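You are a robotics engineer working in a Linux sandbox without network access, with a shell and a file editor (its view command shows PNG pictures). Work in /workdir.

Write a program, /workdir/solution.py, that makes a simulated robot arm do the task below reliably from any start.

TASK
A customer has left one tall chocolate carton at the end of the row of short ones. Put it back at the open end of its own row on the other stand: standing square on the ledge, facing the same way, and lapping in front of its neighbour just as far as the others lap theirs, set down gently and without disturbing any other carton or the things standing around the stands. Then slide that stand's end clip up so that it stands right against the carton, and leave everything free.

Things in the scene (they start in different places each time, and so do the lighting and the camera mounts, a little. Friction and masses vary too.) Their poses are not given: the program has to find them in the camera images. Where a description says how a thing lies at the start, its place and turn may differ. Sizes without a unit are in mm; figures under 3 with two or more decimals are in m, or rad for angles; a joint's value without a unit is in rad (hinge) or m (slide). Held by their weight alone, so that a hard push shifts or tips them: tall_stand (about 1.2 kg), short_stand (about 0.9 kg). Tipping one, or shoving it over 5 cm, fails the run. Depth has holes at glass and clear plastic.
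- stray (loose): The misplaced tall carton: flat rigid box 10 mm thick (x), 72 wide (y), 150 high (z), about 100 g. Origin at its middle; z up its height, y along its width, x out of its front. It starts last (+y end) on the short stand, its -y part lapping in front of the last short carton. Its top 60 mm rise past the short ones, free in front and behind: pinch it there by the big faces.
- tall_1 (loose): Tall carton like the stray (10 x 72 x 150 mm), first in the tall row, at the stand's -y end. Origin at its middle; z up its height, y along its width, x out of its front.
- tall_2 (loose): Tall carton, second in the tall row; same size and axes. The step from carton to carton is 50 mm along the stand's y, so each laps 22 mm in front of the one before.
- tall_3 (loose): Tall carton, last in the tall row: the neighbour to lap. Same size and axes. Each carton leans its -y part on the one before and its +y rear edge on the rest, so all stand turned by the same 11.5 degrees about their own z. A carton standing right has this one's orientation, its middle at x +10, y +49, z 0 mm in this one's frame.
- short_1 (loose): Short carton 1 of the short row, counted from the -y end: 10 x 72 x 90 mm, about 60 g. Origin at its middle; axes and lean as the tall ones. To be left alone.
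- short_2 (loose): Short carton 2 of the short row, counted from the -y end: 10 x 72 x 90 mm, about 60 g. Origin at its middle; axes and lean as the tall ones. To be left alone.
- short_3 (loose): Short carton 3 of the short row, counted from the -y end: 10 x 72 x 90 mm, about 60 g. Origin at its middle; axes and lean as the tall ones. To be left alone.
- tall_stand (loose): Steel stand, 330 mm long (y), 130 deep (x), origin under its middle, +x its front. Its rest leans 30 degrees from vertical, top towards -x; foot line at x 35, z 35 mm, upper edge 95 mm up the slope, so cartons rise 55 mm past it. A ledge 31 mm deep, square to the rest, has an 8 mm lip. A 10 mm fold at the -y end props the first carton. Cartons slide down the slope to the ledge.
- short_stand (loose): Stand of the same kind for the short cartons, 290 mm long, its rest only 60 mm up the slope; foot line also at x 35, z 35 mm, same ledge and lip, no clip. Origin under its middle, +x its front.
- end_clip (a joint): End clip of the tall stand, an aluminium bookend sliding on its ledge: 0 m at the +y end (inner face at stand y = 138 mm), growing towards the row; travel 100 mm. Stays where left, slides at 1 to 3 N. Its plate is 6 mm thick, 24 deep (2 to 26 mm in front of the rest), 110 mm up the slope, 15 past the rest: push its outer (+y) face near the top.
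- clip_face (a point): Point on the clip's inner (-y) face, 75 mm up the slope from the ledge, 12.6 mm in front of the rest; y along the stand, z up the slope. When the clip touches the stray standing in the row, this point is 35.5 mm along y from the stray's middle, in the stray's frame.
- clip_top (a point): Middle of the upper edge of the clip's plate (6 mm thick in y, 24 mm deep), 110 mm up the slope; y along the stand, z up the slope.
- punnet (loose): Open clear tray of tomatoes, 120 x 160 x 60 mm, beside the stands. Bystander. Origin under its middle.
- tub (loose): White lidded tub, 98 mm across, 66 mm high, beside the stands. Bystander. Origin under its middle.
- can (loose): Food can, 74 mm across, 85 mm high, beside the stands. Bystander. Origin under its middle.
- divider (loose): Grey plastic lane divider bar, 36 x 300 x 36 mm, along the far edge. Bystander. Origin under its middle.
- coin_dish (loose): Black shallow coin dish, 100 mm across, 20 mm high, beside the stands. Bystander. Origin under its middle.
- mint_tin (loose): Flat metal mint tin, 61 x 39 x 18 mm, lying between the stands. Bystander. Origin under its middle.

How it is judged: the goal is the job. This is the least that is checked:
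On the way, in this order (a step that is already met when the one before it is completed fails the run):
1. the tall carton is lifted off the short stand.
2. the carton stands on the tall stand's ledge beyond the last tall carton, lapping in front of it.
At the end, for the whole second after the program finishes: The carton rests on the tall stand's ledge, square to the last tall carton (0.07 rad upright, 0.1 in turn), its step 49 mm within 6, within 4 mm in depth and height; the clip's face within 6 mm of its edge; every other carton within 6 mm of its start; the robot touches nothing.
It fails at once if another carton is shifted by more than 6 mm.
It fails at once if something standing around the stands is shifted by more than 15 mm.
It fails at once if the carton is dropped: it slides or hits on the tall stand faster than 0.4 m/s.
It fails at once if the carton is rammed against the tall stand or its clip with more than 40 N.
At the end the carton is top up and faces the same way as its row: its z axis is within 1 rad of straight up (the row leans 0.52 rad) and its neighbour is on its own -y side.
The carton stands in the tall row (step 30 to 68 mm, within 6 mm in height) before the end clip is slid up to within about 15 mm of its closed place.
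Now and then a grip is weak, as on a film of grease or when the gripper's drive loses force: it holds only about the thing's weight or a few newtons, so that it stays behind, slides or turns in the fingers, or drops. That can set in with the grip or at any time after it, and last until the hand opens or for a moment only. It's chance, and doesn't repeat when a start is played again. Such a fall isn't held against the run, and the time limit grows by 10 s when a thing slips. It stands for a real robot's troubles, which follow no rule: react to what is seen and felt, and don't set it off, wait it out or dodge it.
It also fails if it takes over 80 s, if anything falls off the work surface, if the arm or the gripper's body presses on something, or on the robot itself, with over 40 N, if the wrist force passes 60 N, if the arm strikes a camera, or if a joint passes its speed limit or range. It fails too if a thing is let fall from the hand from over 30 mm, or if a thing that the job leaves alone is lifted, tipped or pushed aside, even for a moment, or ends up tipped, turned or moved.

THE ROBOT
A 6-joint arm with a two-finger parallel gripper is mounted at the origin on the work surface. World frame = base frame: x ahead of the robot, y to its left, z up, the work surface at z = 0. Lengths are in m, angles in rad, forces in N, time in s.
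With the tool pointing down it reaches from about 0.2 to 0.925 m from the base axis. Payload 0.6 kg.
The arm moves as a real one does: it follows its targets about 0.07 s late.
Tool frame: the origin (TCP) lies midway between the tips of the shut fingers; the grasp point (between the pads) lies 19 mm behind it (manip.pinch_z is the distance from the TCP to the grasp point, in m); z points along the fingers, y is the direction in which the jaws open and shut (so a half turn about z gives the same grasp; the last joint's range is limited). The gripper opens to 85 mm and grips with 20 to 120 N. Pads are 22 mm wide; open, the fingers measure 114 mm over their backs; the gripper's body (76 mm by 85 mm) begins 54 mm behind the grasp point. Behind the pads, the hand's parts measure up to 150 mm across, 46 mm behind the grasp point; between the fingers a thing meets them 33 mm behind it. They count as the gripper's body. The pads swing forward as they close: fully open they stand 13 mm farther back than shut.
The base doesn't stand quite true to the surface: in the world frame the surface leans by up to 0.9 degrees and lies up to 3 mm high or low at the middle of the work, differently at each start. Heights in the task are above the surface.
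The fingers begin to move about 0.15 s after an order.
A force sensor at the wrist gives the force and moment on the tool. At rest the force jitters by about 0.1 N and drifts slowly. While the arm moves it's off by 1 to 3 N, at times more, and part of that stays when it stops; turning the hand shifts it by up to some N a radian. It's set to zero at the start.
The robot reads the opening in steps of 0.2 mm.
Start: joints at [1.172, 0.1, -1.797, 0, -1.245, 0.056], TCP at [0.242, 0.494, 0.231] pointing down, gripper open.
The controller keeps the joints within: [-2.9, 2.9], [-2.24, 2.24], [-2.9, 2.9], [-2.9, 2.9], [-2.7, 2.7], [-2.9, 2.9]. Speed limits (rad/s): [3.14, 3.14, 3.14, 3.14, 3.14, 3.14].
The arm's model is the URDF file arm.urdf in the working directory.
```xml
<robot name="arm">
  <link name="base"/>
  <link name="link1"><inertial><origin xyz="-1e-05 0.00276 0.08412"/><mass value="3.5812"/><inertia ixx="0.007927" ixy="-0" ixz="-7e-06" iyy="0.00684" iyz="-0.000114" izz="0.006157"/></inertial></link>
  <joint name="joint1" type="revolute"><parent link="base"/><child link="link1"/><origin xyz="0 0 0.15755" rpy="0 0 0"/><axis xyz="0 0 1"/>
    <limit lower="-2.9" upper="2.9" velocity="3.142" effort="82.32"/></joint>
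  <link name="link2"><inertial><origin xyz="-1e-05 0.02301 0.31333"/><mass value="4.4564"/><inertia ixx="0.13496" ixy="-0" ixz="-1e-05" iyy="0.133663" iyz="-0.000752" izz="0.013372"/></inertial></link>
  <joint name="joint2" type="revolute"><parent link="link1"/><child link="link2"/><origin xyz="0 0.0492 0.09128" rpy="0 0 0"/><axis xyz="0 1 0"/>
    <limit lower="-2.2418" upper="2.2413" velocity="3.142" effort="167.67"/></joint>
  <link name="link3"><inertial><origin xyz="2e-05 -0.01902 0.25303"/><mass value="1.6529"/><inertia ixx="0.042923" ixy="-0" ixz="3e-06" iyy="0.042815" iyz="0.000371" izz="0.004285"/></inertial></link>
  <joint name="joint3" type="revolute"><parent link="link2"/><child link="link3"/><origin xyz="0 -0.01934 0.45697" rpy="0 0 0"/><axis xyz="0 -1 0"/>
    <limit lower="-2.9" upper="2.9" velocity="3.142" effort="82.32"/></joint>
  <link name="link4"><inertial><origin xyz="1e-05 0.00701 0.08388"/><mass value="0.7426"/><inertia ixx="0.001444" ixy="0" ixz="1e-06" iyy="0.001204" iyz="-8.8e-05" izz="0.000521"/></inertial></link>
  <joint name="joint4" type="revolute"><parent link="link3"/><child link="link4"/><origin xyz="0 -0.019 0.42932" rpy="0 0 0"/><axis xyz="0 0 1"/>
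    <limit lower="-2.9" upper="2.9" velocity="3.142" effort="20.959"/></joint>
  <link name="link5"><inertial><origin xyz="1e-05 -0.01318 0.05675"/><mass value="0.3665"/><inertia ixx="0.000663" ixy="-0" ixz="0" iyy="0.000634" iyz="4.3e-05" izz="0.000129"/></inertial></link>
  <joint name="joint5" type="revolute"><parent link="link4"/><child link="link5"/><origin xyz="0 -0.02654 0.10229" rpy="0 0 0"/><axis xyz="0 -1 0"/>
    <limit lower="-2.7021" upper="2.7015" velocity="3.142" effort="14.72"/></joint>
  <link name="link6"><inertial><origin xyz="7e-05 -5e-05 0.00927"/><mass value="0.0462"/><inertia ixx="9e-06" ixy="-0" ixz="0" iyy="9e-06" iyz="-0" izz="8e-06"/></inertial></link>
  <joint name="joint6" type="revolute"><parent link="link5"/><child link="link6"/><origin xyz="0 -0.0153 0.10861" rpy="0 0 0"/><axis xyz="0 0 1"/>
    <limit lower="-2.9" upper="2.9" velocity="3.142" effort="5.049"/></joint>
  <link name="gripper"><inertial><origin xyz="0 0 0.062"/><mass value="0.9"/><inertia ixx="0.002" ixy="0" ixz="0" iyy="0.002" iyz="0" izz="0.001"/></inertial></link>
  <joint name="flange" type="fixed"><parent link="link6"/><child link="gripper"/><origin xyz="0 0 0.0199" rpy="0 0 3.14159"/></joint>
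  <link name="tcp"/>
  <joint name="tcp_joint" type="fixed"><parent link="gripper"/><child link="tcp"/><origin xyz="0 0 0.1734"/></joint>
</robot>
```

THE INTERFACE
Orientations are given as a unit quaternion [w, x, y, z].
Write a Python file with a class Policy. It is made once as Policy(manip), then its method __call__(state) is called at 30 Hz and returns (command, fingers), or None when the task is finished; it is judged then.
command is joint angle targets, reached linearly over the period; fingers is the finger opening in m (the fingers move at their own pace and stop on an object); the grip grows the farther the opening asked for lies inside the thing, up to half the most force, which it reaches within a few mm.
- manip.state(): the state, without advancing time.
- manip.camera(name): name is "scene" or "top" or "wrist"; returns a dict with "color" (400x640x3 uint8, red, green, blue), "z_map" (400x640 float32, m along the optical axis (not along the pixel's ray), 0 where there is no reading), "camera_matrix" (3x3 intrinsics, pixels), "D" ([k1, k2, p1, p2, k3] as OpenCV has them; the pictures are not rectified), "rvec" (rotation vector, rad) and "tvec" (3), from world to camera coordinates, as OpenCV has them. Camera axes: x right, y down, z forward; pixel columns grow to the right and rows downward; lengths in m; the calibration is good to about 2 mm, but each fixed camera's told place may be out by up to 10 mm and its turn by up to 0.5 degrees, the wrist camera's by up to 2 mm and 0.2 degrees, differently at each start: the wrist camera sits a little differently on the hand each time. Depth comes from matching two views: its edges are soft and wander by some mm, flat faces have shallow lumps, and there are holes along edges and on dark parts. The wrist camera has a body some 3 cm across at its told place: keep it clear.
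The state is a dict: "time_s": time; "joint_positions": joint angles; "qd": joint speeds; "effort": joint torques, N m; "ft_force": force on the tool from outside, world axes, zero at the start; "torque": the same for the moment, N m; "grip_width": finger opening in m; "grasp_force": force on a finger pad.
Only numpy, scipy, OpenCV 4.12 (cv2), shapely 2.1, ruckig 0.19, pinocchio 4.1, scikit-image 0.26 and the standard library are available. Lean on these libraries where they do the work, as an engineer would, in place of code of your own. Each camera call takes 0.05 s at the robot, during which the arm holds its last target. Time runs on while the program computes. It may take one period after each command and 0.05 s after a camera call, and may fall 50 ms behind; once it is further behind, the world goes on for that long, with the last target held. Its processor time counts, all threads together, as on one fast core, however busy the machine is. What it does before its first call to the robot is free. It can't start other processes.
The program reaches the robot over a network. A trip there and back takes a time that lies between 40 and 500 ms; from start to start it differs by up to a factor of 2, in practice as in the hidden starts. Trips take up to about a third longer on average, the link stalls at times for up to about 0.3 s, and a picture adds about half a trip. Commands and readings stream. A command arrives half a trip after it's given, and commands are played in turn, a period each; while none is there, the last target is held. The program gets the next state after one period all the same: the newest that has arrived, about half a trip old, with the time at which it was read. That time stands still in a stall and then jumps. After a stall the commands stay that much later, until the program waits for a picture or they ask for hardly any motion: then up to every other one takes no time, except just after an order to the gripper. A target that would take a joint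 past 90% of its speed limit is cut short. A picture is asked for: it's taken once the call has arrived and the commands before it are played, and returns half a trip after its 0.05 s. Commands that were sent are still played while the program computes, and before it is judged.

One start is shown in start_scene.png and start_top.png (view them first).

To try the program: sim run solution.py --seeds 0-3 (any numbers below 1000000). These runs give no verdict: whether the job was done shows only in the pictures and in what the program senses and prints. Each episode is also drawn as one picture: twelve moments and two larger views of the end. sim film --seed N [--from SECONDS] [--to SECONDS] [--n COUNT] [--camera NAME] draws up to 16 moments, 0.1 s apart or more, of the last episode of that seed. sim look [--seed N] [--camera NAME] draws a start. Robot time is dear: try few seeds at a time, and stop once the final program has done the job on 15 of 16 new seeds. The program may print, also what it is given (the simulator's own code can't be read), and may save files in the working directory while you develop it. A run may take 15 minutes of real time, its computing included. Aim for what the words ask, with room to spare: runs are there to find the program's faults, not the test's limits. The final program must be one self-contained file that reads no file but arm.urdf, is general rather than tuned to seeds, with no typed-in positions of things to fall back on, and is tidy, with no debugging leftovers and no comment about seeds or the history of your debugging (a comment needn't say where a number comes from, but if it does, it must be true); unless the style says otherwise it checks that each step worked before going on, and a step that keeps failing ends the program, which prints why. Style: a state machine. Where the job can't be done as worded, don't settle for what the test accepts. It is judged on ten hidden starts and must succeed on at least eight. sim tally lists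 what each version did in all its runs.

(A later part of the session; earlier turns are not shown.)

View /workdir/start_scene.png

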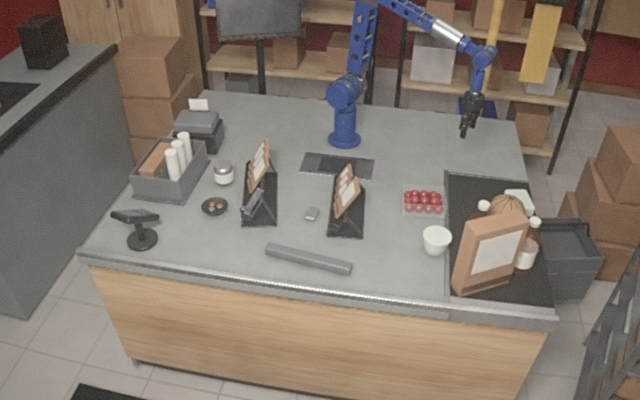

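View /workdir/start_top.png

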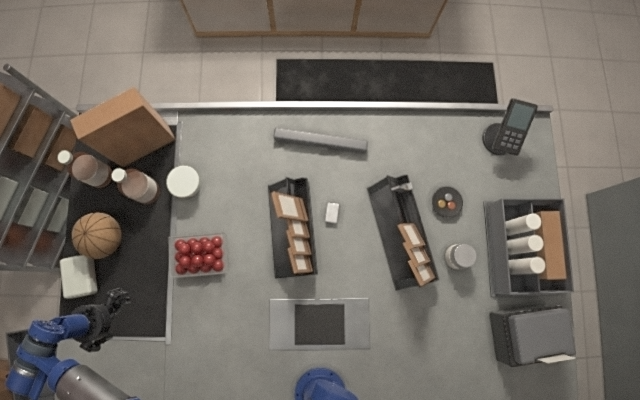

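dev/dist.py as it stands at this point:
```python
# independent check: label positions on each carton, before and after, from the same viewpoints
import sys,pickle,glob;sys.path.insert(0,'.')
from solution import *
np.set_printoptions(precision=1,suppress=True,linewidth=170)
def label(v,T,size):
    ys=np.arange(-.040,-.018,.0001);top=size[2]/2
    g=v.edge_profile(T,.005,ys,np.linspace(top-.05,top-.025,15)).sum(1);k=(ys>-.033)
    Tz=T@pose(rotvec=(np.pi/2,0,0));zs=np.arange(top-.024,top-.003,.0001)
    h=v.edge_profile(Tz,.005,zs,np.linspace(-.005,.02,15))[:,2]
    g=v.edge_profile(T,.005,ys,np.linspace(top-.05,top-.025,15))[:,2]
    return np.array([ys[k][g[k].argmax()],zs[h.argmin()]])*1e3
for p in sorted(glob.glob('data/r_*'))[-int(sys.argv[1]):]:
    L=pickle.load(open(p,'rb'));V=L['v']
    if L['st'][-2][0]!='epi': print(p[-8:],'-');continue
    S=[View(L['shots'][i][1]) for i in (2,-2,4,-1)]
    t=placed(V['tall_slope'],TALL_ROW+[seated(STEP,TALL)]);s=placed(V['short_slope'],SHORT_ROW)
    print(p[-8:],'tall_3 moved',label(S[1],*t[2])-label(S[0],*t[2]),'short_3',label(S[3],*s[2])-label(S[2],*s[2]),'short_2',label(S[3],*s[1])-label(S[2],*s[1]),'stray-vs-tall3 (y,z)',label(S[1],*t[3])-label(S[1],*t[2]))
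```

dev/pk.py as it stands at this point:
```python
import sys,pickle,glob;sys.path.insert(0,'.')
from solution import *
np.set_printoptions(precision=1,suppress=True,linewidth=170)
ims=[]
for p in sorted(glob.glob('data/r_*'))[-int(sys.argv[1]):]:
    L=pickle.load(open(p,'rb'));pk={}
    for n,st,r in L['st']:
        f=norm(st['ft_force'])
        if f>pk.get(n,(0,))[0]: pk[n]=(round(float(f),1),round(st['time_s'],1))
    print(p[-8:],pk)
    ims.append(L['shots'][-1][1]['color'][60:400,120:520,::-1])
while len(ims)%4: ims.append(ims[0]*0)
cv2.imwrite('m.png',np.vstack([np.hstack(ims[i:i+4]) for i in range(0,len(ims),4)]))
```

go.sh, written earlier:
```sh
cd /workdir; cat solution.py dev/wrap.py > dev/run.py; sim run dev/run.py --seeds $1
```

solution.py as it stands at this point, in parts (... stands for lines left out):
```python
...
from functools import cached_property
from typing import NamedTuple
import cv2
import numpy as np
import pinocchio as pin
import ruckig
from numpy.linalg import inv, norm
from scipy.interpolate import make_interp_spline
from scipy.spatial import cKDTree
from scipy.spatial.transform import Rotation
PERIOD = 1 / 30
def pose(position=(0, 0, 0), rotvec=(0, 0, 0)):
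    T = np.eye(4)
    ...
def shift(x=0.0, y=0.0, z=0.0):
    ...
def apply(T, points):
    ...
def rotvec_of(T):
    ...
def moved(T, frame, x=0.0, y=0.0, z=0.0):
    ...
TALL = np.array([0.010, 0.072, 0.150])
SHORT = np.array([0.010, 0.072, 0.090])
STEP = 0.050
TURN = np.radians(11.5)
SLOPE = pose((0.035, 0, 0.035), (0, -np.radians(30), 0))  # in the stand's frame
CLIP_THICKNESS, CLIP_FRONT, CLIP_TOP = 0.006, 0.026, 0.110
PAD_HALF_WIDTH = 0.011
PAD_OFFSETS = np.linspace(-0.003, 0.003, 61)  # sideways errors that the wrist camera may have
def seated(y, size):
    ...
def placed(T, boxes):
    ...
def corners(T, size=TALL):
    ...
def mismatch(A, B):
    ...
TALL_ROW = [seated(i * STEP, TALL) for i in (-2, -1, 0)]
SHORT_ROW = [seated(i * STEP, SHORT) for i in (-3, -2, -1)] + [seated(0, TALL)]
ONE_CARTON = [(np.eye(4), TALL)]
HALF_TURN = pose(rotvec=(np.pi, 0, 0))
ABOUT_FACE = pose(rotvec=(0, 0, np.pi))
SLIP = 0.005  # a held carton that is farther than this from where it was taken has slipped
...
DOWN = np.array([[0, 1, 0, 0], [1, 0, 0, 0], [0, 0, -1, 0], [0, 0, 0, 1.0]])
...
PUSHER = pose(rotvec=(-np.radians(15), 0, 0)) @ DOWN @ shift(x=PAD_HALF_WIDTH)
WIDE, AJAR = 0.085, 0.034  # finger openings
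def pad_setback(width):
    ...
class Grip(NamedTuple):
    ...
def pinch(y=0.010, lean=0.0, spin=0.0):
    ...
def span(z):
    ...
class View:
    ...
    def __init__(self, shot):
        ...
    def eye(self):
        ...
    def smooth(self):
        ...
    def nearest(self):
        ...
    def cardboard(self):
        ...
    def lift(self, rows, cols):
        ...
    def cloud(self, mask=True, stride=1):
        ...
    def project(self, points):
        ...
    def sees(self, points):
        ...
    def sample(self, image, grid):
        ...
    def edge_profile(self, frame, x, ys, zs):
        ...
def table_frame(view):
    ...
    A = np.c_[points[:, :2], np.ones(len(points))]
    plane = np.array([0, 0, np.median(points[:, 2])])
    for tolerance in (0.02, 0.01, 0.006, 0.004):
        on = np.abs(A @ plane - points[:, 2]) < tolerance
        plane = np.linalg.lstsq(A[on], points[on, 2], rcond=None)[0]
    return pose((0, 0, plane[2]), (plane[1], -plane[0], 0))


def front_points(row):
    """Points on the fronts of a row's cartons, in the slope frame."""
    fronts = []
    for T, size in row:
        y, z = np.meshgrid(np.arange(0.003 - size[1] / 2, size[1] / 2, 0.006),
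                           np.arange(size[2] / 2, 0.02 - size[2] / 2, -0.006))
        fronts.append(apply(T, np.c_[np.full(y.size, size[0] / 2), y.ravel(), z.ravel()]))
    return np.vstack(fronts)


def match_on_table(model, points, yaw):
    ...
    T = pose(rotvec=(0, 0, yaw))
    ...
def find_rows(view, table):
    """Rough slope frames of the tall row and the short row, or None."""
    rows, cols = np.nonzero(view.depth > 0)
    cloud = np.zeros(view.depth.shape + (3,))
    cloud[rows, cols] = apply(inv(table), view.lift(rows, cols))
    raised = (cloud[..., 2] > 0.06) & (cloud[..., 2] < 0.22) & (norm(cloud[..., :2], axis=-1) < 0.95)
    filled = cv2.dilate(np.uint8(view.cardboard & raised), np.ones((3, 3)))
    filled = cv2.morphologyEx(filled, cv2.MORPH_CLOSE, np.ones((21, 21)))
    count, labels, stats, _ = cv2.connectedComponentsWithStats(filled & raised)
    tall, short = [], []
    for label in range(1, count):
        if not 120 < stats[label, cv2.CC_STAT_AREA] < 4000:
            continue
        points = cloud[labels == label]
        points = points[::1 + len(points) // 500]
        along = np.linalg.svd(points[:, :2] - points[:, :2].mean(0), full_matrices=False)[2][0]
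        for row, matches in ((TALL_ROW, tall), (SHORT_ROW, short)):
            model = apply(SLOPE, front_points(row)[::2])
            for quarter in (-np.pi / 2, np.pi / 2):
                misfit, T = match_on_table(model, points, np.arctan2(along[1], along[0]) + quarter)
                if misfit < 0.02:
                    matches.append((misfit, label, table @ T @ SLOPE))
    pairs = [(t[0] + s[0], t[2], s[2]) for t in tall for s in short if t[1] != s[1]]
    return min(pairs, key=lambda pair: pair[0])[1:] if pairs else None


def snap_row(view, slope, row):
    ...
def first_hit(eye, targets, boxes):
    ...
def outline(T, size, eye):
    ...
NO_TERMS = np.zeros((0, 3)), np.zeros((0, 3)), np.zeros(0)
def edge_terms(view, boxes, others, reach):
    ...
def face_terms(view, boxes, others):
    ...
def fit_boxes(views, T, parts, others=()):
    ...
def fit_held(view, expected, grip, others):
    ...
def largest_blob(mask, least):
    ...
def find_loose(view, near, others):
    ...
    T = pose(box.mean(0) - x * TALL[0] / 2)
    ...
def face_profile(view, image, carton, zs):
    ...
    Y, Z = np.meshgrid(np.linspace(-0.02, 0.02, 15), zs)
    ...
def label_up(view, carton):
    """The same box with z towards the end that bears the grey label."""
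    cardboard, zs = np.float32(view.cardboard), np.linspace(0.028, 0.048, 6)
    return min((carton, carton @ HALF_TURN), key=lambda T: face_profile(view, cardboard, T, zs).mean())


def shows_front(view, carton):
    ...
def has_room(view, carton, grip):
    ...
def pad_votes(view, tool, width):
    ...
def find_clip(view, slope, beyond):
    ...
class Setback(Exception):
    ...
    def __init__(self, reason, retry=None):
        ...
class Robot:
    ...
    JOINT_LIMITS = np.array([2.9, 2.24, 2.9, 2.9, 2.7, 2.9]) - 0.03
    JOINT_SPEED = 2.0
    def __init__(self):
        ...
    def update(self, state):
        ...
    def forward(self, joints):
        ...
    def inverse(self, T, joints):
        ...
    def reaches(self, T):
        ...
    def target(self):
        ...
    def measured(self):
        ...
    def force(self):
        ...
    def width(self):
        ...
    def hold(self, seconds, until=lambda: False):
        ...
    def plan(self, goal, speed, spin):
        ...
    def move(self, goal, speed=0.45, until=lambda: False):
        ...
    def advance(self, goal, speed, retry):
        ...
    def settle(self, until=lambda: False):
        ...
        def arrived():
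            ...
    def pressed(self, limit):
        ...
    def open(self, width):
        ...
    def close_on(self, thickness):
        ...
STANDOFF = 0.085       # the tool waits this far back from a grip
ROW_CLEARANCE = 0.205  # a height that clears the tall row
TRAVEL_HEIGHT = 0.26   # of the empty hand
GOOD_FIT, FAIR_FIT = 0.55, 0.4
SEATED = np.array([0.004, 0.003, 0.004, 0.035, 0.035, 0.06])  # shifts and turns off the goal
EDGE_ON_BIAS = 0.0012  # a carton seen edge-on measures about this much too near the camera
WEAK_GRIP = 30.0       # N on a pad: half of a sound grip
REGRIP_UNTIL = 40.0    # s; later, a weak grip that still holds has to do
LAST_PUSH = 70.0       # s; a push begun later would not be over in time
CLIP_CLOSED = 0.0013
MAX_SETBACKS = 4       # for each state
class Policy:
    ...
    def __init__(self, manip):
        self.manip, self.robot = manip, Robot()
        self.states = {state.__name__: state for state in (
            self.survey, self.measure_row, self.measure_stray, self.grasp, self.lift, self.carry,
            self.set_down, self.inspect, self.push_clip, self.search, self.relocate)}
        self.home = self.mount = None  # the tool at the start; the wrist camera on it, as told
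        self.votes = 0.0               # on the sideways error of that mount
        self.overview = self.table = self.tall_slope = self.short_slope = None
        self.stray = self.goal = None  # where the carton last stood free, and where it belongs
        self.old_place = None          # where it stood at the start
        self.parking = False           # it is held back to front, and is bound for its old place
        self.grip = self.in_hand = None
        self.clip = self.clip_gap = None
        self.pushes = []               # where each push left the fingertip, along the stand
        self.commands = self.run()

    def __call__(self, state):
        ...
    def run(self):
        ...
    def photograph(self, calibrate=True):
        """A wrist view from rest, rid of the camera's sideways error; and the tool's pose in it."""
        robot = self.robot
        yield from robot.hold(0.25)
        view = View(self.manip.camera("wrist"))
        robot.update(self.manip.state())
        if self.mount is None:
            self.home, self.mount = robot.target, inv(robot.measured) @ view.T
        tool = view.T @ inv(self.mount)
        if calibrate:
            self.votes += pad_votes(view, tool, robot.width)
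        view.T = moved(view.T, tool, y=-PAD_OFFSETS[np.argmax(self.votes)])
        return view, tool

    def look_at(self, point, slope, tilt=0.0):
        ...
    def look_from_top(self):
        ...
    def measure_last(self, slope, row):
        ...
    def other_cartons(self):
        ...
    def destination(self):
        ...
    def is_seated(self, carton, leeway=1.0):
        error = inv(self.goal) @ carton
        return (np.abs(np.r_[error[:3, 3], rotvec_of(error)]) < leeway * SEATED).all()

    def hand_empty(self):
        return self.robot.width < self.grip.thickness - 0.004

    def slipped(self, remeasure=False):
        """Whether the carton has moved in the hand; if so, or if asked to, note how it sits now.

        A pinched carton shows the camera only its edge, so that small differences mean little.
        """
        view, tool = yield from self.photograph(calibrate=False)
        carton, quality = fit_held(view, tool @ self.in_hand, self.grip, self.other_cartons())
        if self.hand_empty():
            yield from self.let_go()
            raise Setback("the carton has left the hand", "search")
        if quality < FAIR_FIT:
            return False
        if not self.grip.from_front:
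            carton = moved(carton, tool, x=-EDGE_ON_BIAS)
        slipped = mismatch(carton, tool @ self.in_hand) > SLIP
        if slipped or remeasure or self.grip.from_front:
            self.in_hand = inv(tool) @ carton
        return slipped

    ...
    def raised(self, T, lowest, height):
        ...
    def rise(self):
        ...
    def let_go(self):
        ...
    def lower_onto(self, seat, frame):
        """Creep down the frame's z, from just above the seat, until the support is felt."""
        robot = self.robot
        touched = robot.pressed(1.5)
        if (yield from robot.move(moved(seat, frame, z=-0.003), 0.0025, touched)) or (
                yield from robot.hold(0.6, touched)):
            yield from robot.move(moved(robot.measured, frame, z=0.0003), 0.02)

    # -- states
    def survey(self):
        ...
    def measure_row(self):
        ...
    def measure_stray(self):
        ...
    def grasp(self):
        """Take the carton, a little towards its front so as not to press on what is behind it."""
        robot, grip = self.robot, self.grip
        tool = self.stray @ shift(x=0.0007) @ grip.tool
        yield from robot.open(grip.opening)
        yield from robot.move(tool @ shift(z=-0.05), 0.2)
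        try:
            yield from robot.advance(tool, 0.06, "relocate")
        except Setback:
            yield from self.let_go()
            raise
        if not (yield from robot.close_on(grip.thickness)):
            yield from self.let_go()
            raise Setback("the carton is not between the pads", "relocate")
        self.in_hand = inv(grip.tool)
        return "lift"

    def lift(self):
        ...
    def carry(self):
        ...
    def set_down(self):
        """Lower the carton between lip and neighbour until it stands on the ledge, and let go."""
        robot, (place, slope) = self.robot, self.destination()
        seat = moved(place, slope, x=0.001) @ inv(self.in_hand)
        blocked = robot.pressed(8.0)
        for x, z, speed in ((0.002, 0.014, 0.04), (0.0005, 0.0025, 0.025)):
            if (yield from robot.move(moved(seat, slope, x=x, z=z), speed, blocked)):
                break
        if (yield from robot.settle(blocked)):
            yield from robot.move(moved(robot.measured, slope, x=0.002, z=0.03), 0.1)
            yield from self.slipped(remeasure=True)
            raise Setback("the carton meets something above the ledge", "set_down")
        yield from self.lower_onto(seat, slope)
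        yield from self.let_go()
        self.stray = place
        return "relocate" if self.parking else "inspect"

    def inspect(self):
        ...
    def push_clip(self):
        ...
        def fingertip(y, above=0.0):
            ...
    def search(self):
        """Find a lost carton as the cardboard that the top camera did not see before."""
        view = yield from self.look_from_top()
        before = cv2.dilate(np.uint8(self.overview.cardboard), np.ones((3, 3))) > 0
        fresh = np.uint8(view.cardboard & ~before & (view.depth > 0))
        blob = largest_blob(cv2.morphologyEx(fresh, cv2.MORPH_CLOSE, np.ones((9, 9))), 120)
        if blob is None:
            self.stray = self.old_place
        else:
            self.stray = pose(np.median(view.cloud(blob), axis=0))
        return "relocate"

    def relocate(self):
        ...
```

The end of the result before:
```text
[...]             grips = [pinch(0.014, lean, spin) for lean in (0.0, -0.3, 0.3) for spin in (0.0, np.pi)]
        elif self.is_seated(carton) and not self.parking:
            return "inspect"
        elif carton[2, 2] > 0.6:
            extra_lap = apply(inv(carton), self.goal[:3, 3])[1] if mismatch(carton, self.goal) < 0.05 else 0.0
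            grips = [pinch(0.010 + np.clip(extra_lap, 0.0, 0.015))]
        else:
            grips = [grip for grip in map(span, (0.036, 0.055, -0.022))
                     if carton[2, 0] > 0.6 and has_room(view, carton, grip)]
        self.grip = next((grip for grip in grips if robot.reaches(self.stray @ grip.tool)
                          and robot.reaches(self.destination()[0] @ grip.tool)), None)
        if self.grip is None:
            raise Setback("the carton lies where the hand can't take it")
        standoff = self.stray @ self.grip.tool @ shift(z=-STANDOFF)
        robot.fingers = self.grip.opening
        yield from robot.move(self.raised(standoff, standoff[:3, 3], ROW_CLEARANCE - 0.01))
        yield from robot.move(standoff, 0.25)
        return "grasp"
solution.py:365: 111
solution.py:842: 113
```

```bash
cd /workdir; python3 - <<'E'
s=open('solution.py').read()
def rep(a,b):
    global s
    assert s.count(a)==1,a
    s=s.replace(a,b)
rep('''def front_points(row):''','''def within_reach(view, table, low, high):
    """Mask of the pixels that show something within the arm's reach, between two heights."""
    points = apply(inv(table), view.cloud())
    mask = view.depth > 0
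    mask[mask] = (low < points[:, 2]) & (points[:, 2] < high) & (norm(points[:, :2], axis=1) < 0.95)
    return mask


def front_points(row):''')
a=s.index("    rows, cols = np.nonzero(view.depth > 0)\n    cloud = np.zeros");b=s.index("    filled = cv2.dilate")
s=s[:a]+"    raised = within_reach(view, table, 0.06, 0.22)\n"+s[b:]
rep("points = cloud[labels == label]","points = apply(inv(table), view.cloud(labels == label))")
rep("view.cardboard & ~before & (view.depth > 0)","view.cardboard & ~before & within_reach(view, self.table, -0.01, 0.22)")
rep('''    """The same box with z towards the end that bears the grey label."""
''','''    """The same box with x towards the camera and z towards the end that bears the grey label."""
    if apply(inv(carton), view.eye)[0] < 0:
        carton = carton @ ABOUT_FACE
''')
rep('''a little towards its front so as not to press on what is behind it."""''','''a little off whatever it leans on so as not to press on that."""''')
rep("shift(x=0.0007) @ grip.tool","shift(x=np.copysign(0.0007, self.stray[2, 0])) @ grip.tool")
rep('''        robot = self.robot
        hover = moved(*self.destination(), x=0.014, z=0.04) @ inv(self.in_hand)
        over = [self.raised(tool, corners(tool @ self.in_hand), ROW_CLEARANCE) for tool in (robot.target, hover)]
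        for waypoint in over + [hover]:
            if (yield from robot.move(waypoint, until=self.hand_empty)):
                yield from self.let_go()
                raise Setback("the carton has left the hand", "search")
''','''        robot, (place, slope) = self.robot, self.destination()
        hover = moved(place, slope, x=0.014, z=0.04) @ inv(self.in_hand)
        ends = (robot.target, hover) if mismatch(self.stray, place) > 0.015 else ()
        over = [self.raised(tool, corners(tool @ self.in_hand), ROW_CLEARANCE) for tool in ends]
        for waypoint in over + [hover]:
            yield from robot.move(waypoint, until=self.hand_empty)
            yield from self.check_not_lost("search")
''')
rep('''        if self.hand_empty():
            yield from self.let_go()
            raise Setback("the carton has left the hand", "search")
        if quality''','''        yield from self.check_not_lost("search")
        if quality''')
rep('''    def slipped(self''','''    def check_not_lost(self, retry):
        if self.hand_empty():
            yield from self.let_go()
            raise Setback("the carton has left the hand", retry)

    def slipped(self''')
rep('''        blocked = robot.pressed(8.0)
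        for x, z, speed in ((0.002, 0.014, 0.04), (0.0005, 0.0025, 0.025)):
            if (yield from robot.move(moved(seat, slope, x=x, z=z), speed, blocked)):
                break
        if (yield from robot.settle(blocked)):
            yield from robot.move(moved(robot.measured, slope, x=0.002, z=0.03), 0.1)
''','''        self.stray, blocked = place, robot.pressed(8.0)

        def trouble():
            return blocked() or self.hand_empty()

        if ((yield from robot.move(moved(seat, slope, x=0.002, z=0.014), 0.04, trouble))
                or (yield from robot.move(moved(seat, slope, x=0.0005, z=0.0025), 0.025, trouble))
                or (yield from robot.settle(trouble))):
            yield from robot.move(moved(robot.measured, slope, x=0.002, z=0.03), 0.1)
            yield from self.check_not_lost("relocate")
''')
rep('''        self.stray = place
        return "relocate" if''','''        return "relocate" if''')
rep("# where the carton last stood free, and where it belongs","# where the carton is to be looked for, and where it belongs")
open('solution.py','w').write(s)
E
sed -n '/^# -* perception/,/^# -* motion/p' solution.py; wc -l solution.py; sh dev/go.sh 20-23; python3 dev/dist.py 4; python3 dev/pk.py 4
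```

```text
# -------------------------------------------------------------- perception

class View:
    """One picture with its depth and the camera's pose T in the world."""

    def __init__(self, shot):
        self.color, self.depth = shot["color"], shot["z_map"]
        self.K = np.array(shot["camera_matrix"], float)
        self.D = np.array(shot["D"], float)
        self.T = inv(pose(np.ravel(shot["tvec"]), np.ravel(shot["rvec"])))
        self.limits = np.array(self.depth.shape[::-1])

    @property
    def eye(self):
        return self.T[:3, 3]

    @cached_property
    def smooth(self):
        """The colours, slightly blurred and balanced so that the prevailing one is grey."""
        rgb = cv2.GaussianBlur(self.color.astype(np.float32), (0, 0), 0.7)
        some = rgb[::8, ::8].reshape(-1, 3) + 1
        return rgb / np.median(some / some.mean(1, keepdims=True), axis=0)

    @cached_property
    def nearest(self):
        """The least depth around each pixel."""
        return cv2.erode(np.where(self.depth > 0, self.depth, np.float32(9)), np.ones((7, 7)))

    @cached_property
    def cardboard(self):
        """Mask of the pixels that have the cartons' orange-brown colour."""
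        hsv = cv2.cvtColor(cv2.convertScaleAbs(self.smooth), cv2.COLOR_RGB2HSV)
        return cv2.inRange(hsv, (5, 42, 35), (23, 255, 255)) > 0

    def lift(self, rows, cols):
        """World points of the given pixels."""
        if len(rows) == 0:
            return np.zeros((0, 3))
        pixels = np.c_[cols, rows].astype(float)[:, None]
        rays = cv2.undistortPoints(pixels, self.K, self.D)[:, 0]
        return apply(self.T, np.c_[rays, np.ones(len(rays))] * self.depth[rows, cols, None])

    def cloud(self, mask=True, stride=1):
        rows, cols = np.nonzero(((self.depth > 0) & mask)[::stride, ::stride])
        return self.lift(rows * stride, cols * stride)

    def project(self, points):
        local = apply(inv(self.T), points).reshape(-1, 3)
        pixels = cv2.projectPoints(local, np.zeros(3), np.zeros(3), self.K, self.D)[0]
        return pixels.reshape(*points.shape[:-1], 2)

    def sees(self, points):
        """Which points fall well inside the picture."""
        local, pixels = apply(inv(self.T), points), self.project(points)
        ahead = local[:, 2] > np.maximum(0.05, norm(local[:, :2], axis=1))
        return ahead & (pixels > 4).all(1) & (pixels < self.limits - 5).all(1)

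    def sample(self, image, grid):
        """The image's values at a 2-D grid of world points."""
        return cv2.remap(image, self.project(grid).astype(np.float32), None,
                         cv2.INTER_LINEAR, borderMode=cv2.BORDER_REPLICATE)

    def edge_profile(self, frame, x, ys, zs):
        """Relative rise of each colour along y, across the frame's plane at x."""
        Y, Z = np.meshgrid(ys, zs)
        strip = self.sample(self.smooth, apply(frame, np.dstack([np.full(Y.shape, x), Y, Z])))
        return np.median(np.gradient(np.log(strip + 20), axis=1), axis=0)


def table_frame(view):
    """A frame whose xy plane is the work surface."""
    points = view.cloud(stride=4)
    points = points[(norm(points[:, :2], axis=1) < 0.8) & (np.abs(points[:, 2]) < 0.04)]
    A = np.c_[points[:, :2], np.ones(len(points))]
    plane = np.array([0, 0, np.median(points[:, 2])])
    for tolerance in (0.02, 0.01, 0.006, 0.004):
        on = np.abs(A @ plane - points[:, 2]) < tolerance
        plane = np.linalg.lstsq(A[on], points[on, 2], rcond=None)[0]
    return pose((0, 0, plane[2]), (plane[1], -plane[0], 0))


def within_reach(view, table, low, high):
    """Mask of the pixels that show something within the arm's reach, between two heights."""
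    points = apply(inv(table), view.cloud())
    mask = view.depth > 0
    mask[mask] = (low < points[:, 2]) & (points[:, 2] < high) & (norm(points[:, :2], axis=1) < 0.95)
    return mask


def front_points(row):
    """Points on the fronts of a row's cartons, in the slope frame."""
    fronts = []
    for T, size in row:
        y, z = np.meshgrid(np.arange(0.003 - size[1] / 2, size[1] / 2, 0.006),
                           np.arange(size[2] / 2, 0.02 - size[2] / 2, -0.006))
        fronts.append(apply(T, np.c_[np.full(y.size, size[0] / 2), y.ravel(), z.ravel()]))
    return np.vstack(fronts)


def match_on_table(model, points, yaw):
    """Slide and turn the model about z onto the points (two-way ICP): misfit, pose."""
    model_tree, point_tree = cKDTree(model), cKDTree(points)
    T = pose(rotvec=(0, 0, yaw))
    T[:2, 3] = (points.mean(0) - apply(T, model).mean(0))[:2]
    for _ in range(10):
        current = apply(T, model)
        d_out, i_out = point_tree.query(current)
        d_back, i_back = model_tree.query(apply(inv(T), points))
        a = np.vstack([current, current[i_back]]) @ (1, 1j, 0)
        b = np.vstack([points[i_out], points]) @ (1, 1j, 0)
        turn = np.angle(np.vdot(a - a.mean(), b - b.mean()))
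        slide = b.mean() - a.mean() * np.exp(1j * turn)
        T = pose((slide.real, slide.imag, 0), (0, 0, turn)) @ T
    return np.sqrt(np.mean(d_out ** 2) + np.mean(d_back ** 2)), T


def find_rows(view, table):
    """Rough slope frames of the tall row and the short row, or None."""
    raised = within_reach(view, table, 0.06, 0.22)
    filled = cv2.dilate(np.uint8(view.cardboard & raised), np.ones((3, 3)))
    filled = cv2.morphologyEx(filled, cv2.MORPH_CLOSE, np.ones((21, 21)))
    count, labels, stats, _ = cv2.connectedComponentsWithStats(filled & raised)
    tall, short = [], []
    for label in range(1, count):
        if not 120 < stats[label, cv2.CC_STAT_AREA] < 4000:
            continue
        points = apply(inv(table), view.cloud(labels == label))
        points = points[::1 + len(points) // 500]
        along = np.linalg.svd(points[:, :2] - points[:, :2].mean(0), full_matrices=False)[2][0]
        for row, matches in ((TALL_ROW, tall), (SHORT_ROW, short)):
            model = apply(SLOPE, front_points(row)[::2])
            for quarter in (-np.pi / 2, np.pi / 2):
                misfit, T = match_on_table(model, points, np.arctan2(along[1], along[0]) + quarter)
                if misfit < 0.02:
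                    matches.append((misfit, label, table @ T @ SLOPE))
    pairs = [(t[0] + s[0], t[2], s[2]) for t in tall for s in short if t[1] != s[1]]
    return min(pairs, key=lambda pair: pair[0])[1:] if pairs else None


def snap_row(view, slope, row):
    """Shift a rough slope frame so that the row's top, end and front meet those in a close view."""
    points = apply(inv(slope), view.cloud(view.cardboard, stride=3))
    points = points[(np.abs(points - (0.012, 0, 0.12)) < (0.06, 0.11, 0.09)).all(1)]
    if len(points) < 100:
        return slope
    end, top = np.percentile(points[:, 1:], 99.5, axis=0)
    last = points[points[:, 1] > end - STEP]
    model = corners(*row[-1])
    front = np.median(last[:, 0]) - model[:, 0].mean() - TALL[0] / 4
    return slope @ shift(front, end - model[:, 1].max(), top - model[:, 2].max())


def first_hit(eye, targets, boxes):
    """Where the rays from the eye first meet a box: 1 at the target, inf if never."""
    first = np.full(len(targets), np.inf)
    for T, size in boxes:
        origin, rays = apply(inv(T), eye), (targets - eye) @ T[:3, :3] + 1e-12
        a, b = (-size / 2 - origin) / rays, (size / 2 - origin) / rays
        enter, leave = np.minimum(a, b).max(1), np.maximum(a, b).min(1)
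        first = np.where((0 < enter) & (enter < leave), np.minimum(first, enter), first)
    return first


def outline(T, size, eye):
    """Points on a box's outline as seen from the eye, with their outward normals."""
    local_eye, points, normals = apply(inv(T), eye), [], []
    for k in range(3):
        i, j = (k + 1) % 3, (k + 2) % 3
        for a, b in ((-1, -1), (-1, 1), (1, -1), (1, 1)):
            if (a * local_eye[i] > size[i] / 2) == (b * local_eye[j] > size[j] / 2):
                continue
            edge = np.zeros((max(4, int(size[k] / 0.003)), 3))
            edge[:, i], edge[:, j] = a * size[i] / 2, b * size[j] / 2
            normal = np.cross(edge[0] - local_eye, np.eye(3)[k])
            normal *= np.sign(normal @ edge[0]) / norm(normal)
            edge[:, k] = np.linspace(-1, 1, len(edge)) * (size[k] / 2 - 0.002)
            points.append(edge)
            normals.append(np.tile(normal, (len(edge), 1)))
    return apply(T, np.vstack(points)), np.vstack(normals) @ T[:3, :3].T


NO_TERMS = np.zeros((0, 3)), np.zeros((0, 3)), np.zeros(0)


def edge_terms(view, boxes, others, reach):
    """Outline points, normals, and offsets to where the cardboard ends (inf if not found).

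    The search goes `reach` pixels either way, in half pixels.
    """
    points, normals = map(np.vstack, zip(*(outline(T, size, view.eye) for T, size in boxes)))
    depth = apply(inv(view.T), points)[:, 2]
    free = view.sees(points) & np.isinf(first_hit(view.eye, points + 0.002 * normals, boxes + others))
    free &= view.sample(view.nearest, points[None])[0] > depth - 0.02
    if not free.any():
        return NO_TERMS
    points, normals = points[free], normals[free]
    steps = np.outer(depth[free] / view.K[0, 0], np.arange(-reach - 3, reach + 3.1, 0.5))
    rgb = view.sample(view.smooth, points[:, None] + normals[:, None] * steps[..., None])
    chroma = rgb[..., 0] - rgb[..., 2]
    warmth = chroma / (rgb.sum(-1) + 300)
    inside, outside = warmth[:, :-12], warmth[:, 12:]
    drop = np.where((inside > 0.025) & (outside < 0.5 * inside), chroma[:, 3:-9] - chroma[:, 9:-3], 0)
    best = drop.argmax(1)
    contrast = norm(rgb[:, 5:-7] - rgb[:, 7:-5], axis=-1) + np.abs(chroma[:, 5:-7] - chroma[:, 7:-5])
    weight = contrast ** 2 * (np.abs(np.arange(drop.shape[1]) - best[:, None]) <= 3)
    offsets = (weight * steps[:, 6:-6]).sum(1) / (weight.sum(1) + 1e-9)
    found = (drop.max(1) > 0) & (best > 0) & (best < drop.shape[1] - 1)
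    return points, normals, np.where(found, offsets, np.inf)


def face_terms(view, boxes, others):
    """Points on the visible faces, normals, and offsets to the measured surface."""
    points, normals = [], []
    for T, size in boxes:
        local_eye = apply(inv(T), view.eye)
        for k in np.nonzero(np.abs(local_eye) - size / 2 > 0.15 * norm(local_eye))[0]:
            axes = [np.linspace(-1, 1, max(1, int(s / 0.006))) * (s / 2 - 0.005) for s in size]
            axes[k] = [np.sign(local_eye[k]) * size[k] / 2]
            face = np.stack(np.meshgrid(*axes), -1).reshape(-1, 3)
            points.append(apply(T, face))
            normals.append(np.tile(T[:3, k] * np.sign(local_eye[k]), (len(face), 1)))
    points, normals = np.vstack(points), np.vstack(normals)
    free = view.sees(points) & (first_hit(view.eye, points, boxes + others) > 0.999)
    if not free.any():
        return NO_TERMS
    points, normals = points[free], normals[free]
    cols, rows = np.round(view.project(points)).astype(int).T
    gaps = view.lift(rows, cols) - points
    offsets = np.where(norm(gaps, axis=1) < 0.02, (gaps * normals).sum(1), np.inf)
    unhidden = view.depth[rows, cols] > apply(inv(view.T), points)[:, 2] - 0.02
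    return points[unhidden], normals[unhidden], offsets[unhidden]


def fit_boxes(views, T, parts, others=()):
    """Refine the pose T of a rigid set of boxes on their outlines and depth.

    `others` are boxes that may hide them or stand behind them. Returns the pose and
    the share of outline or of surface that agrees with it, whichever is less.
    """
    others = list(others)
    damping = np.array([0.02, 0.02, 0.02, 0.1, 0.1, 0.1]) ** -2
    for reach in (14, 10, 6, 4, 3, 3):
        boxes = placed(T, parts)
        edges = [edge_terms(view, boxes, others, reach) for view in views]
        faces = [face_terms(view, boxes, others) for view in views]
        H, g, shares = np.diag(damping), np.zeros(6), []
        for terms, sigma, scale in ((edges, 0.001, 0.0003 * reach), (faces, 0.004, 0.001 + 0.0004 * reach)):
            points, normals, offsets = map(np.concatenate, zip(*terms))
            shares.append(np.sum(np.abs(offsets) < scale) / max(len(offsets), 10))
            found = np.isfinite(offsets)
            points, normals, offsets = apply(inv(T), points[found]), normals[found] @ T[:3, :3], offsets[found]
            J = np.c_[normals, np.cross(points, normals)]
            weight = 1 / (1 + (offsets / scale) ** 2) / sigma ** 2
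            H += J.T @ (J * weight[:, None])
            g += J.T @ (weight * offsets)
        change = np.linalg.solve(H, g)
        T = T @ pose(change[:3], change[3:])
    return T, min(shares)


def fit_held(view, expected, grip, others):
    """Pose of the carton in the hand, allowing for slides and turns between the pads."""
    carton, quality = fit_boxes([view], expected, ONE_CARTON, others)
    if quality > 0.85 and mismatch(carton, expected) < SLIP:
        return carton, quality
    tool = expected @ grip.tool
    slips = [pose(rotvec=(0, turn, 0)) @ shift(z=slide)
             for slide in (0.0, 0.012, 0.024) for turn in (-0.15, 0.0, 0.15, 0.3)]
    return max((fit_boxes([view], tool @ slip @ inv(grip.tool), ONE_CARTON, others)
                for slip in slips), key=lambda fit: fit[1])


def largest_blob(mask, least):
    """Mask of the largest connected patch, or None if it has fewer pixels than `least`."""
    _, labels, stats, _ = cv2.connectedComponentsWithStats(np.uint8(mask))
    areas = stats[1:, cv2.CC_STAT_AREA]
    return labels == 1 + areas.argmax() if len(areas) and areas.max() >= least else None


def find_loose(view, near, others):
    """Rough pose of a carton lying anyhow near a point, apart from the other boxes, or None."""
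    rows, cols = np.nonzero(view.cardboard & (view.depth > 0))
    points = view.lift(rows, cols)
    keep = norm(points - near, axis=1) < 0.16
    for T, size in others:
        keep &= (np.abs(apply(inv(T), points)) > size / 2 + 0.003).any(1)
    mask = np.zeros(view.depth.shape, np.uint8)
    mask[rows[keep], cols[keep]] = 1
    mask = cv2.morphologyEx(mask, cv2.MORPH_CLOSE, np.ones((3, 3)))
    mask = cv2.morphologyEx(mask, cv2.MORPH_OPEN, np.ones((5, 5))) > 0
    blob = largest_blob(mask, 1000)
    if blob is None:
        return None
    face, points = view.cloud(blob, stride=2), view.cloud(mask, stride=2)
    for tolerance in (0.008, 0.005, 0.003, 0.003):
        middle = face.mean(0)
        axes = np.linalg.svd(face - middle, full_matrices=False)[2]
        face = points[np.abs((points - middle) @ axes[2]) < tolerance]
    box = cv2.boxPoints(cv2.minAreaRect(np.float32((face - middle) @ axes[:2].T))) @ axes[:2] + middle
    long_side = max(box[1] - box[0], box[2] - box[1], key=norm)
    x, z = axes[2] * np.sign(axes[2] @ (view.eye - middle)), long_side / norm(long_side)
    T = pose(box.mean(0) - x * TALL[0] / 2)
    T[:3, :3] = np.c_[x, np.cross(z, x), z]
    return T


def face_profile(view, image, carton, zs):
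    """The image's values up the middle of the carton's +x face."""
    Y, Z = np.meshgrid(np.linspace(-0.02, 0.02, 15), zs)
    values = view.sample(image, apply(carton, np.dstack([np.full(Y.shape, TALL[0] / 2), Y, Z])))
    return np.median(values, axis=1)


def label_up(view, carton):
    """The same box with x towards the camera and z towards the end that bears the grey label."""
    if apply(inv(carton), view.eye)[0] < 0:
        carton = carton @ ABOUT_FACE
    cardboard, zs = np.float32(view.cardboard), np.linspace(0.028, 0.048, 6)
    return min((carton, carton @ HALF_TURN), key=lambda T: face_profile(view, cardboard, T, zs).mean())


def shows_front(view, carton):
    """Whether the +x face has the dark stripe near the foot, which the back lacks."""
    shade = face_profile(view, view.smooth[..., 1].copy(), carton, np.arange(-0.064, -0.044, 0.001))
    return shade[4:-4].min() < 0.88 * min(shade[:4].max(), shade[-4:].max())


def has_room(view, carton, grip):
    """Whether the open fingers, the hand and its camera find room at a grip."""
    x, y, z = apply(inv(carton @ grip.tool), view.cloud(stride=2)).T
    aside = np.abs(y) - grip.opening / 2
    fingers = (np.abs(x) < 0.016) & (aside > 0) & (aside < 0.018) & (z < -pad_setback(grip.opening))
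    hand = (np.abs(x) < 0.045) & (np.abs(y) < 0.08) & (z < -0.055)
    camera = (np.abs(x - 0.078) < 0.025) & (np.abs(y) < 0.025) & (z < -0.115)
    return np.sum((fingers | hand | camera) & (z > -0.16)) < 10


def pad_votes(view, tool, width):
    """For each of PAD_OFFSETS, how well the pads' backs show that far off the tool's y = 0."""
    ys = np.linspace(-0.06, 0.06, 1201)
    zs = np.linspace(-0.027, -0.017, 11) - pad_setback(width)
    rise = view.edge_profile(tool, PAD_HALF_WIDTH, ys, zs).mean(1)
    backs = width / 2 + np.linspace(0.005, 0.0076, 27)
    # The side of a pad is lighter than the finger behind it.
    left = np.interp(PAD_OFFSETS[:, None] - backs, ys, np.maximum(rise, 0))
    right = np.interp(PAD_OFFSETS[:, None] + backs, ys, np.maximum(-rise, 0))
    return (left * right).sum(1)


def find_clip(view, slope, beyond):
    """The y of the clip's inner face in the slope frame, or None."""
    x, y, z = apply(inv(slope), view.cloud(stride=2)).T
    front = (np.abs(x - CLIP_FRONT + 0.001) < 0.005) & (z > 0.04) & (z < CLIP_TOP - 0.003)
    y = y[front & (y > beyond) & (y < beyond + 0.2)]
    if len(y) < 30:
        return None
    ys, spacing = np.linspace(-0.005, 0.005, 101, retstep=True)
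    ys += np.median(y)
    zs = np.linspace(0.04, CLIP_TOP - 0.005, 40)
    strength = norm(view.edge_profile(slope, CLIP_FRONT, ys, zs), axis=1)
    across = round(CLIP_THICKNESS / spacing)
    return ys[np.argmax(strength[:-across] * strength[across:])]


# ------------------------------------------------------------------ motion
978 solution.py
seed 20: ran (51.17 s, 0.33 s of it while the program computed)
  peaks (forces smoothed over 0.04 s; joint_speed as a share of its limit): {'wrist_N': 7.54, 'joint_speed': 0.5}
  printed:
       pads 0.6 tall [ 0.46 -0.17] short [0.55 0.13] minq 0.96
       held [-0.   1.8  1.1  0.   0.  -0. ] 0.97
       held [-0.   1.5  0.7  0.3 -0.   0. ] 1.0
       stray-goal [-0.   0.1  0.7 -0.   0.4  0.7] clip gap 67.3
       stray-goal [-0.4 -0.2  0.6  0.   0.3  1. ] clip gap 3.1
       stray-goal [-0.5 -0.3  0.6 -0.   0.3  0.9] clip gap 0.7
       finished at 45.6
    Done: the carton stands in its row at a step of 49.5 mm, the clip 0.7 mm from it.
    0:survey 1:measure_row 6:measure_stray 11:grasp 14:lift 16:carry 20:set_down 25:inspect 28:push_clip 36:inspect 38:push_clip 43:inspect /workdir/data/r_1799215669843.pkl
seed 21: ran (46.37 s, 0.33 s of it while the program computed)
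  peaks (forces smoothed over 0.04 s; joint_speed as a share of its limit): {'wrist_N': 5.76, 'joint_speed': 0.44}
  printed:
       pads 0.5 tall [0.48 0.09] short [ 0.52 -0.29] minq 0.97
       held [-0.   1.9  1.   0.2 -0.1 -0.1] 1.0
       held [ 0.1  1.8  0.7  0.3 -0.2 -0. ] 1.0
       stray-goal [-0.7  0.9  1.  -0.   0.4  0.2] clip gap 65.9
       stray-goal [-0.9  0.4  1.1  0.   0.3  0.4] clip gap 4.9
       stray-goal [-0.8  0.5  1.1  0.   0.3  0.3] clip gap -0.3
       finished at 41.3
    Done: the carton stands in its row at a step of 50.3 mm, the clip 0.0 mm from it.
    0:survey 1:measure_row 5:measure_stray 9:grasp 12:lift 14:carry 18:set_down 23:inspect 25:push_clip 32:inspect 34:push_clip 39:inspect /workdir/data/r_1799215669833.pkl
seed 22: ran (50.28 s, 0.35 s of it while the program computed)
  peaks (forces smoothed over 0.04 s; joint_speed as a share of its limit): {'wrist_N': 6.6, 'joint_speed': 0.5}
  printed:
       pads 0.8 tall [ 0.44 -0.15] short [0.51 0.19] minq 0.96
       held [-0.3  0.5  0.5  0.2 -0.  -0.3] 1.0
       held [-0.1  0.3  0.2  0.3 -0.1  0.2] 0.97
       stray-goal [-1.8  0.2 -0.3 -0.1  0.   1.1] clip gap 69.9
       stray-goal [-1.9 -0.2 -0.3 -0.2  0.   1.3] clip gap 4.0
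       stray-goal [-1.9 -0.3 -0.3 -0.2  0.   1.1] clip gap -0.0
       finished at 44.8
    Done: the carton stands in its row at a step of 49.2 mm, the clip 0.0 mm from it.
    0:survey 1:measure_row 6:measure_stray 11:grasp 14:lift 15:carry 20:set_down 25:inspect 27:push_clip 35:inspect 37:push_clip 43:inspect /workdir/data/r_1799215669839.pkl
seed 23: ran (49.13 s, 0.37 s of it while the program computed)
  peaks (forces smoothed over 0.04 s; joint_speed as a share of its limit): {'wrist_N': 7.07, 'joint_speed': 0.42}
  printed:
       pads 0.7 tall [0.55 0.06] short [ 0.63 -0.24] minq 0.95
       held [-0.1  2.   0.9  0.2 -0.1 -0.4] 0.99
       held [ 0.2  1.8  1.3  0.5 -0.2  0.1] 0.97
       stray-goal [-0.4  0.5  1.3 -0.   0.4  0.4] clip gap 56.7
       stray-goal [-0.7  0.   1.1 -0.   0.4  0.6] clip gap 3.1
       stray-goal [-0.7  0.2  1.1  0.   0.3  0.5] clip gap 0.4
       finished at 43.8
    Done: the carton stands in its row at a step of 50.0 mm, the clip 0.4 mm from it.
    0:survey 1:measure_row 6:measure_stray 10:grasp 14:lift 15:carry 19:set_down 24:inspect 26:push_clip 34:inspect 36:push_clip 42:inspect /workdir/data/r_1799215669833.pkl
seed 20 drawn, picture: /workdir/pics/film_30_20.png
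seed 21 drawn, picture: /workdir/pics/film_30_21.png
seed 22 drawn, picture: /workdir/pics/film_30_22.png
seed 23 drawn, picture: /workdir/pics/film_30_23.png
4 run
2871.pkl -
9833.pkl tall_3 moved [-0.3  0.2] short_3 [0.  0.7] short_2 [-0.1  0.3] stray-vs-tall3 (y,z) [1.2 0.4]
9839.pkl tall_3 moved [ 0.  -0.4] short_3 [0.  0.1] short_2 [ 0.  -0.5] stray-vs-tall3 (y,z) [-0.4  0.4]
9843.pkl tall_3 moved [-0.2 -0.8] short_3 [0. 0.] short_2 [0.1 0. ] stray-vs-tall3 (y,z) [0.  0.9]
2871.pkl {'survey': (0.1, 0.1), 'measure_row': (5.5, 3.2), 'measure_stray': (4.6, 7.5), 'grasp': (15.7, 45.2), 'lift': (8.2, 45.4), 'carry': (5.9, 17.2), 'search': (5.2, 34.8), 'relocate': (7.0, 37.9), 'set_down': (7.8, 81.0), 'inspect': (3.8, 82.4), 'push_clip': (3.4, 85.2)}
9833.pkl {'survey': (0.1, 0.1), 'measure_row': (3.9, 2.4), 'measure_stray': (4.6, 6.4), 'grasp': (1.7, 9.8), 'lift': (1.7, 13.0), 'carry': (6.0, 15.8), 'set_down': (5.9, 21.2), 'inspect': (3.6, 33.1), 'push_clip': (3.5, 30.5), 'epi': (3.7, 41.9)}
9839.pkl {'survey': (0.2, 0.1), 'measure_row': (3.5, 3.3), 'measure_stray': (4.8, 7.5), 'grasp': (1.9, 12.5), 'lift': (1.9, 14.5), 'carry': (5.3, 17.4), 'set_down': (7.2, 23.5), 'inspect': (3.8, 36.4), 'push_clip': (4.7, 38.2), 'epi': (4.7, 47.5)}
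9843.pkl {'survey': (0.1, 0.0), 'measure_row': (5.3, 2.5), 'measure_stray': (3.7, 7.7), 'grasp': (1.8, 12.5), 'lift': (2.2, 15.0), 'carry': (5.2, 17.9), 'set_down': (6.9, 24.0), 'inspect': (4.4, 35.7), 'push_clip': (4.7, 28.7), 'epi': (3.9, 48.3)}
```

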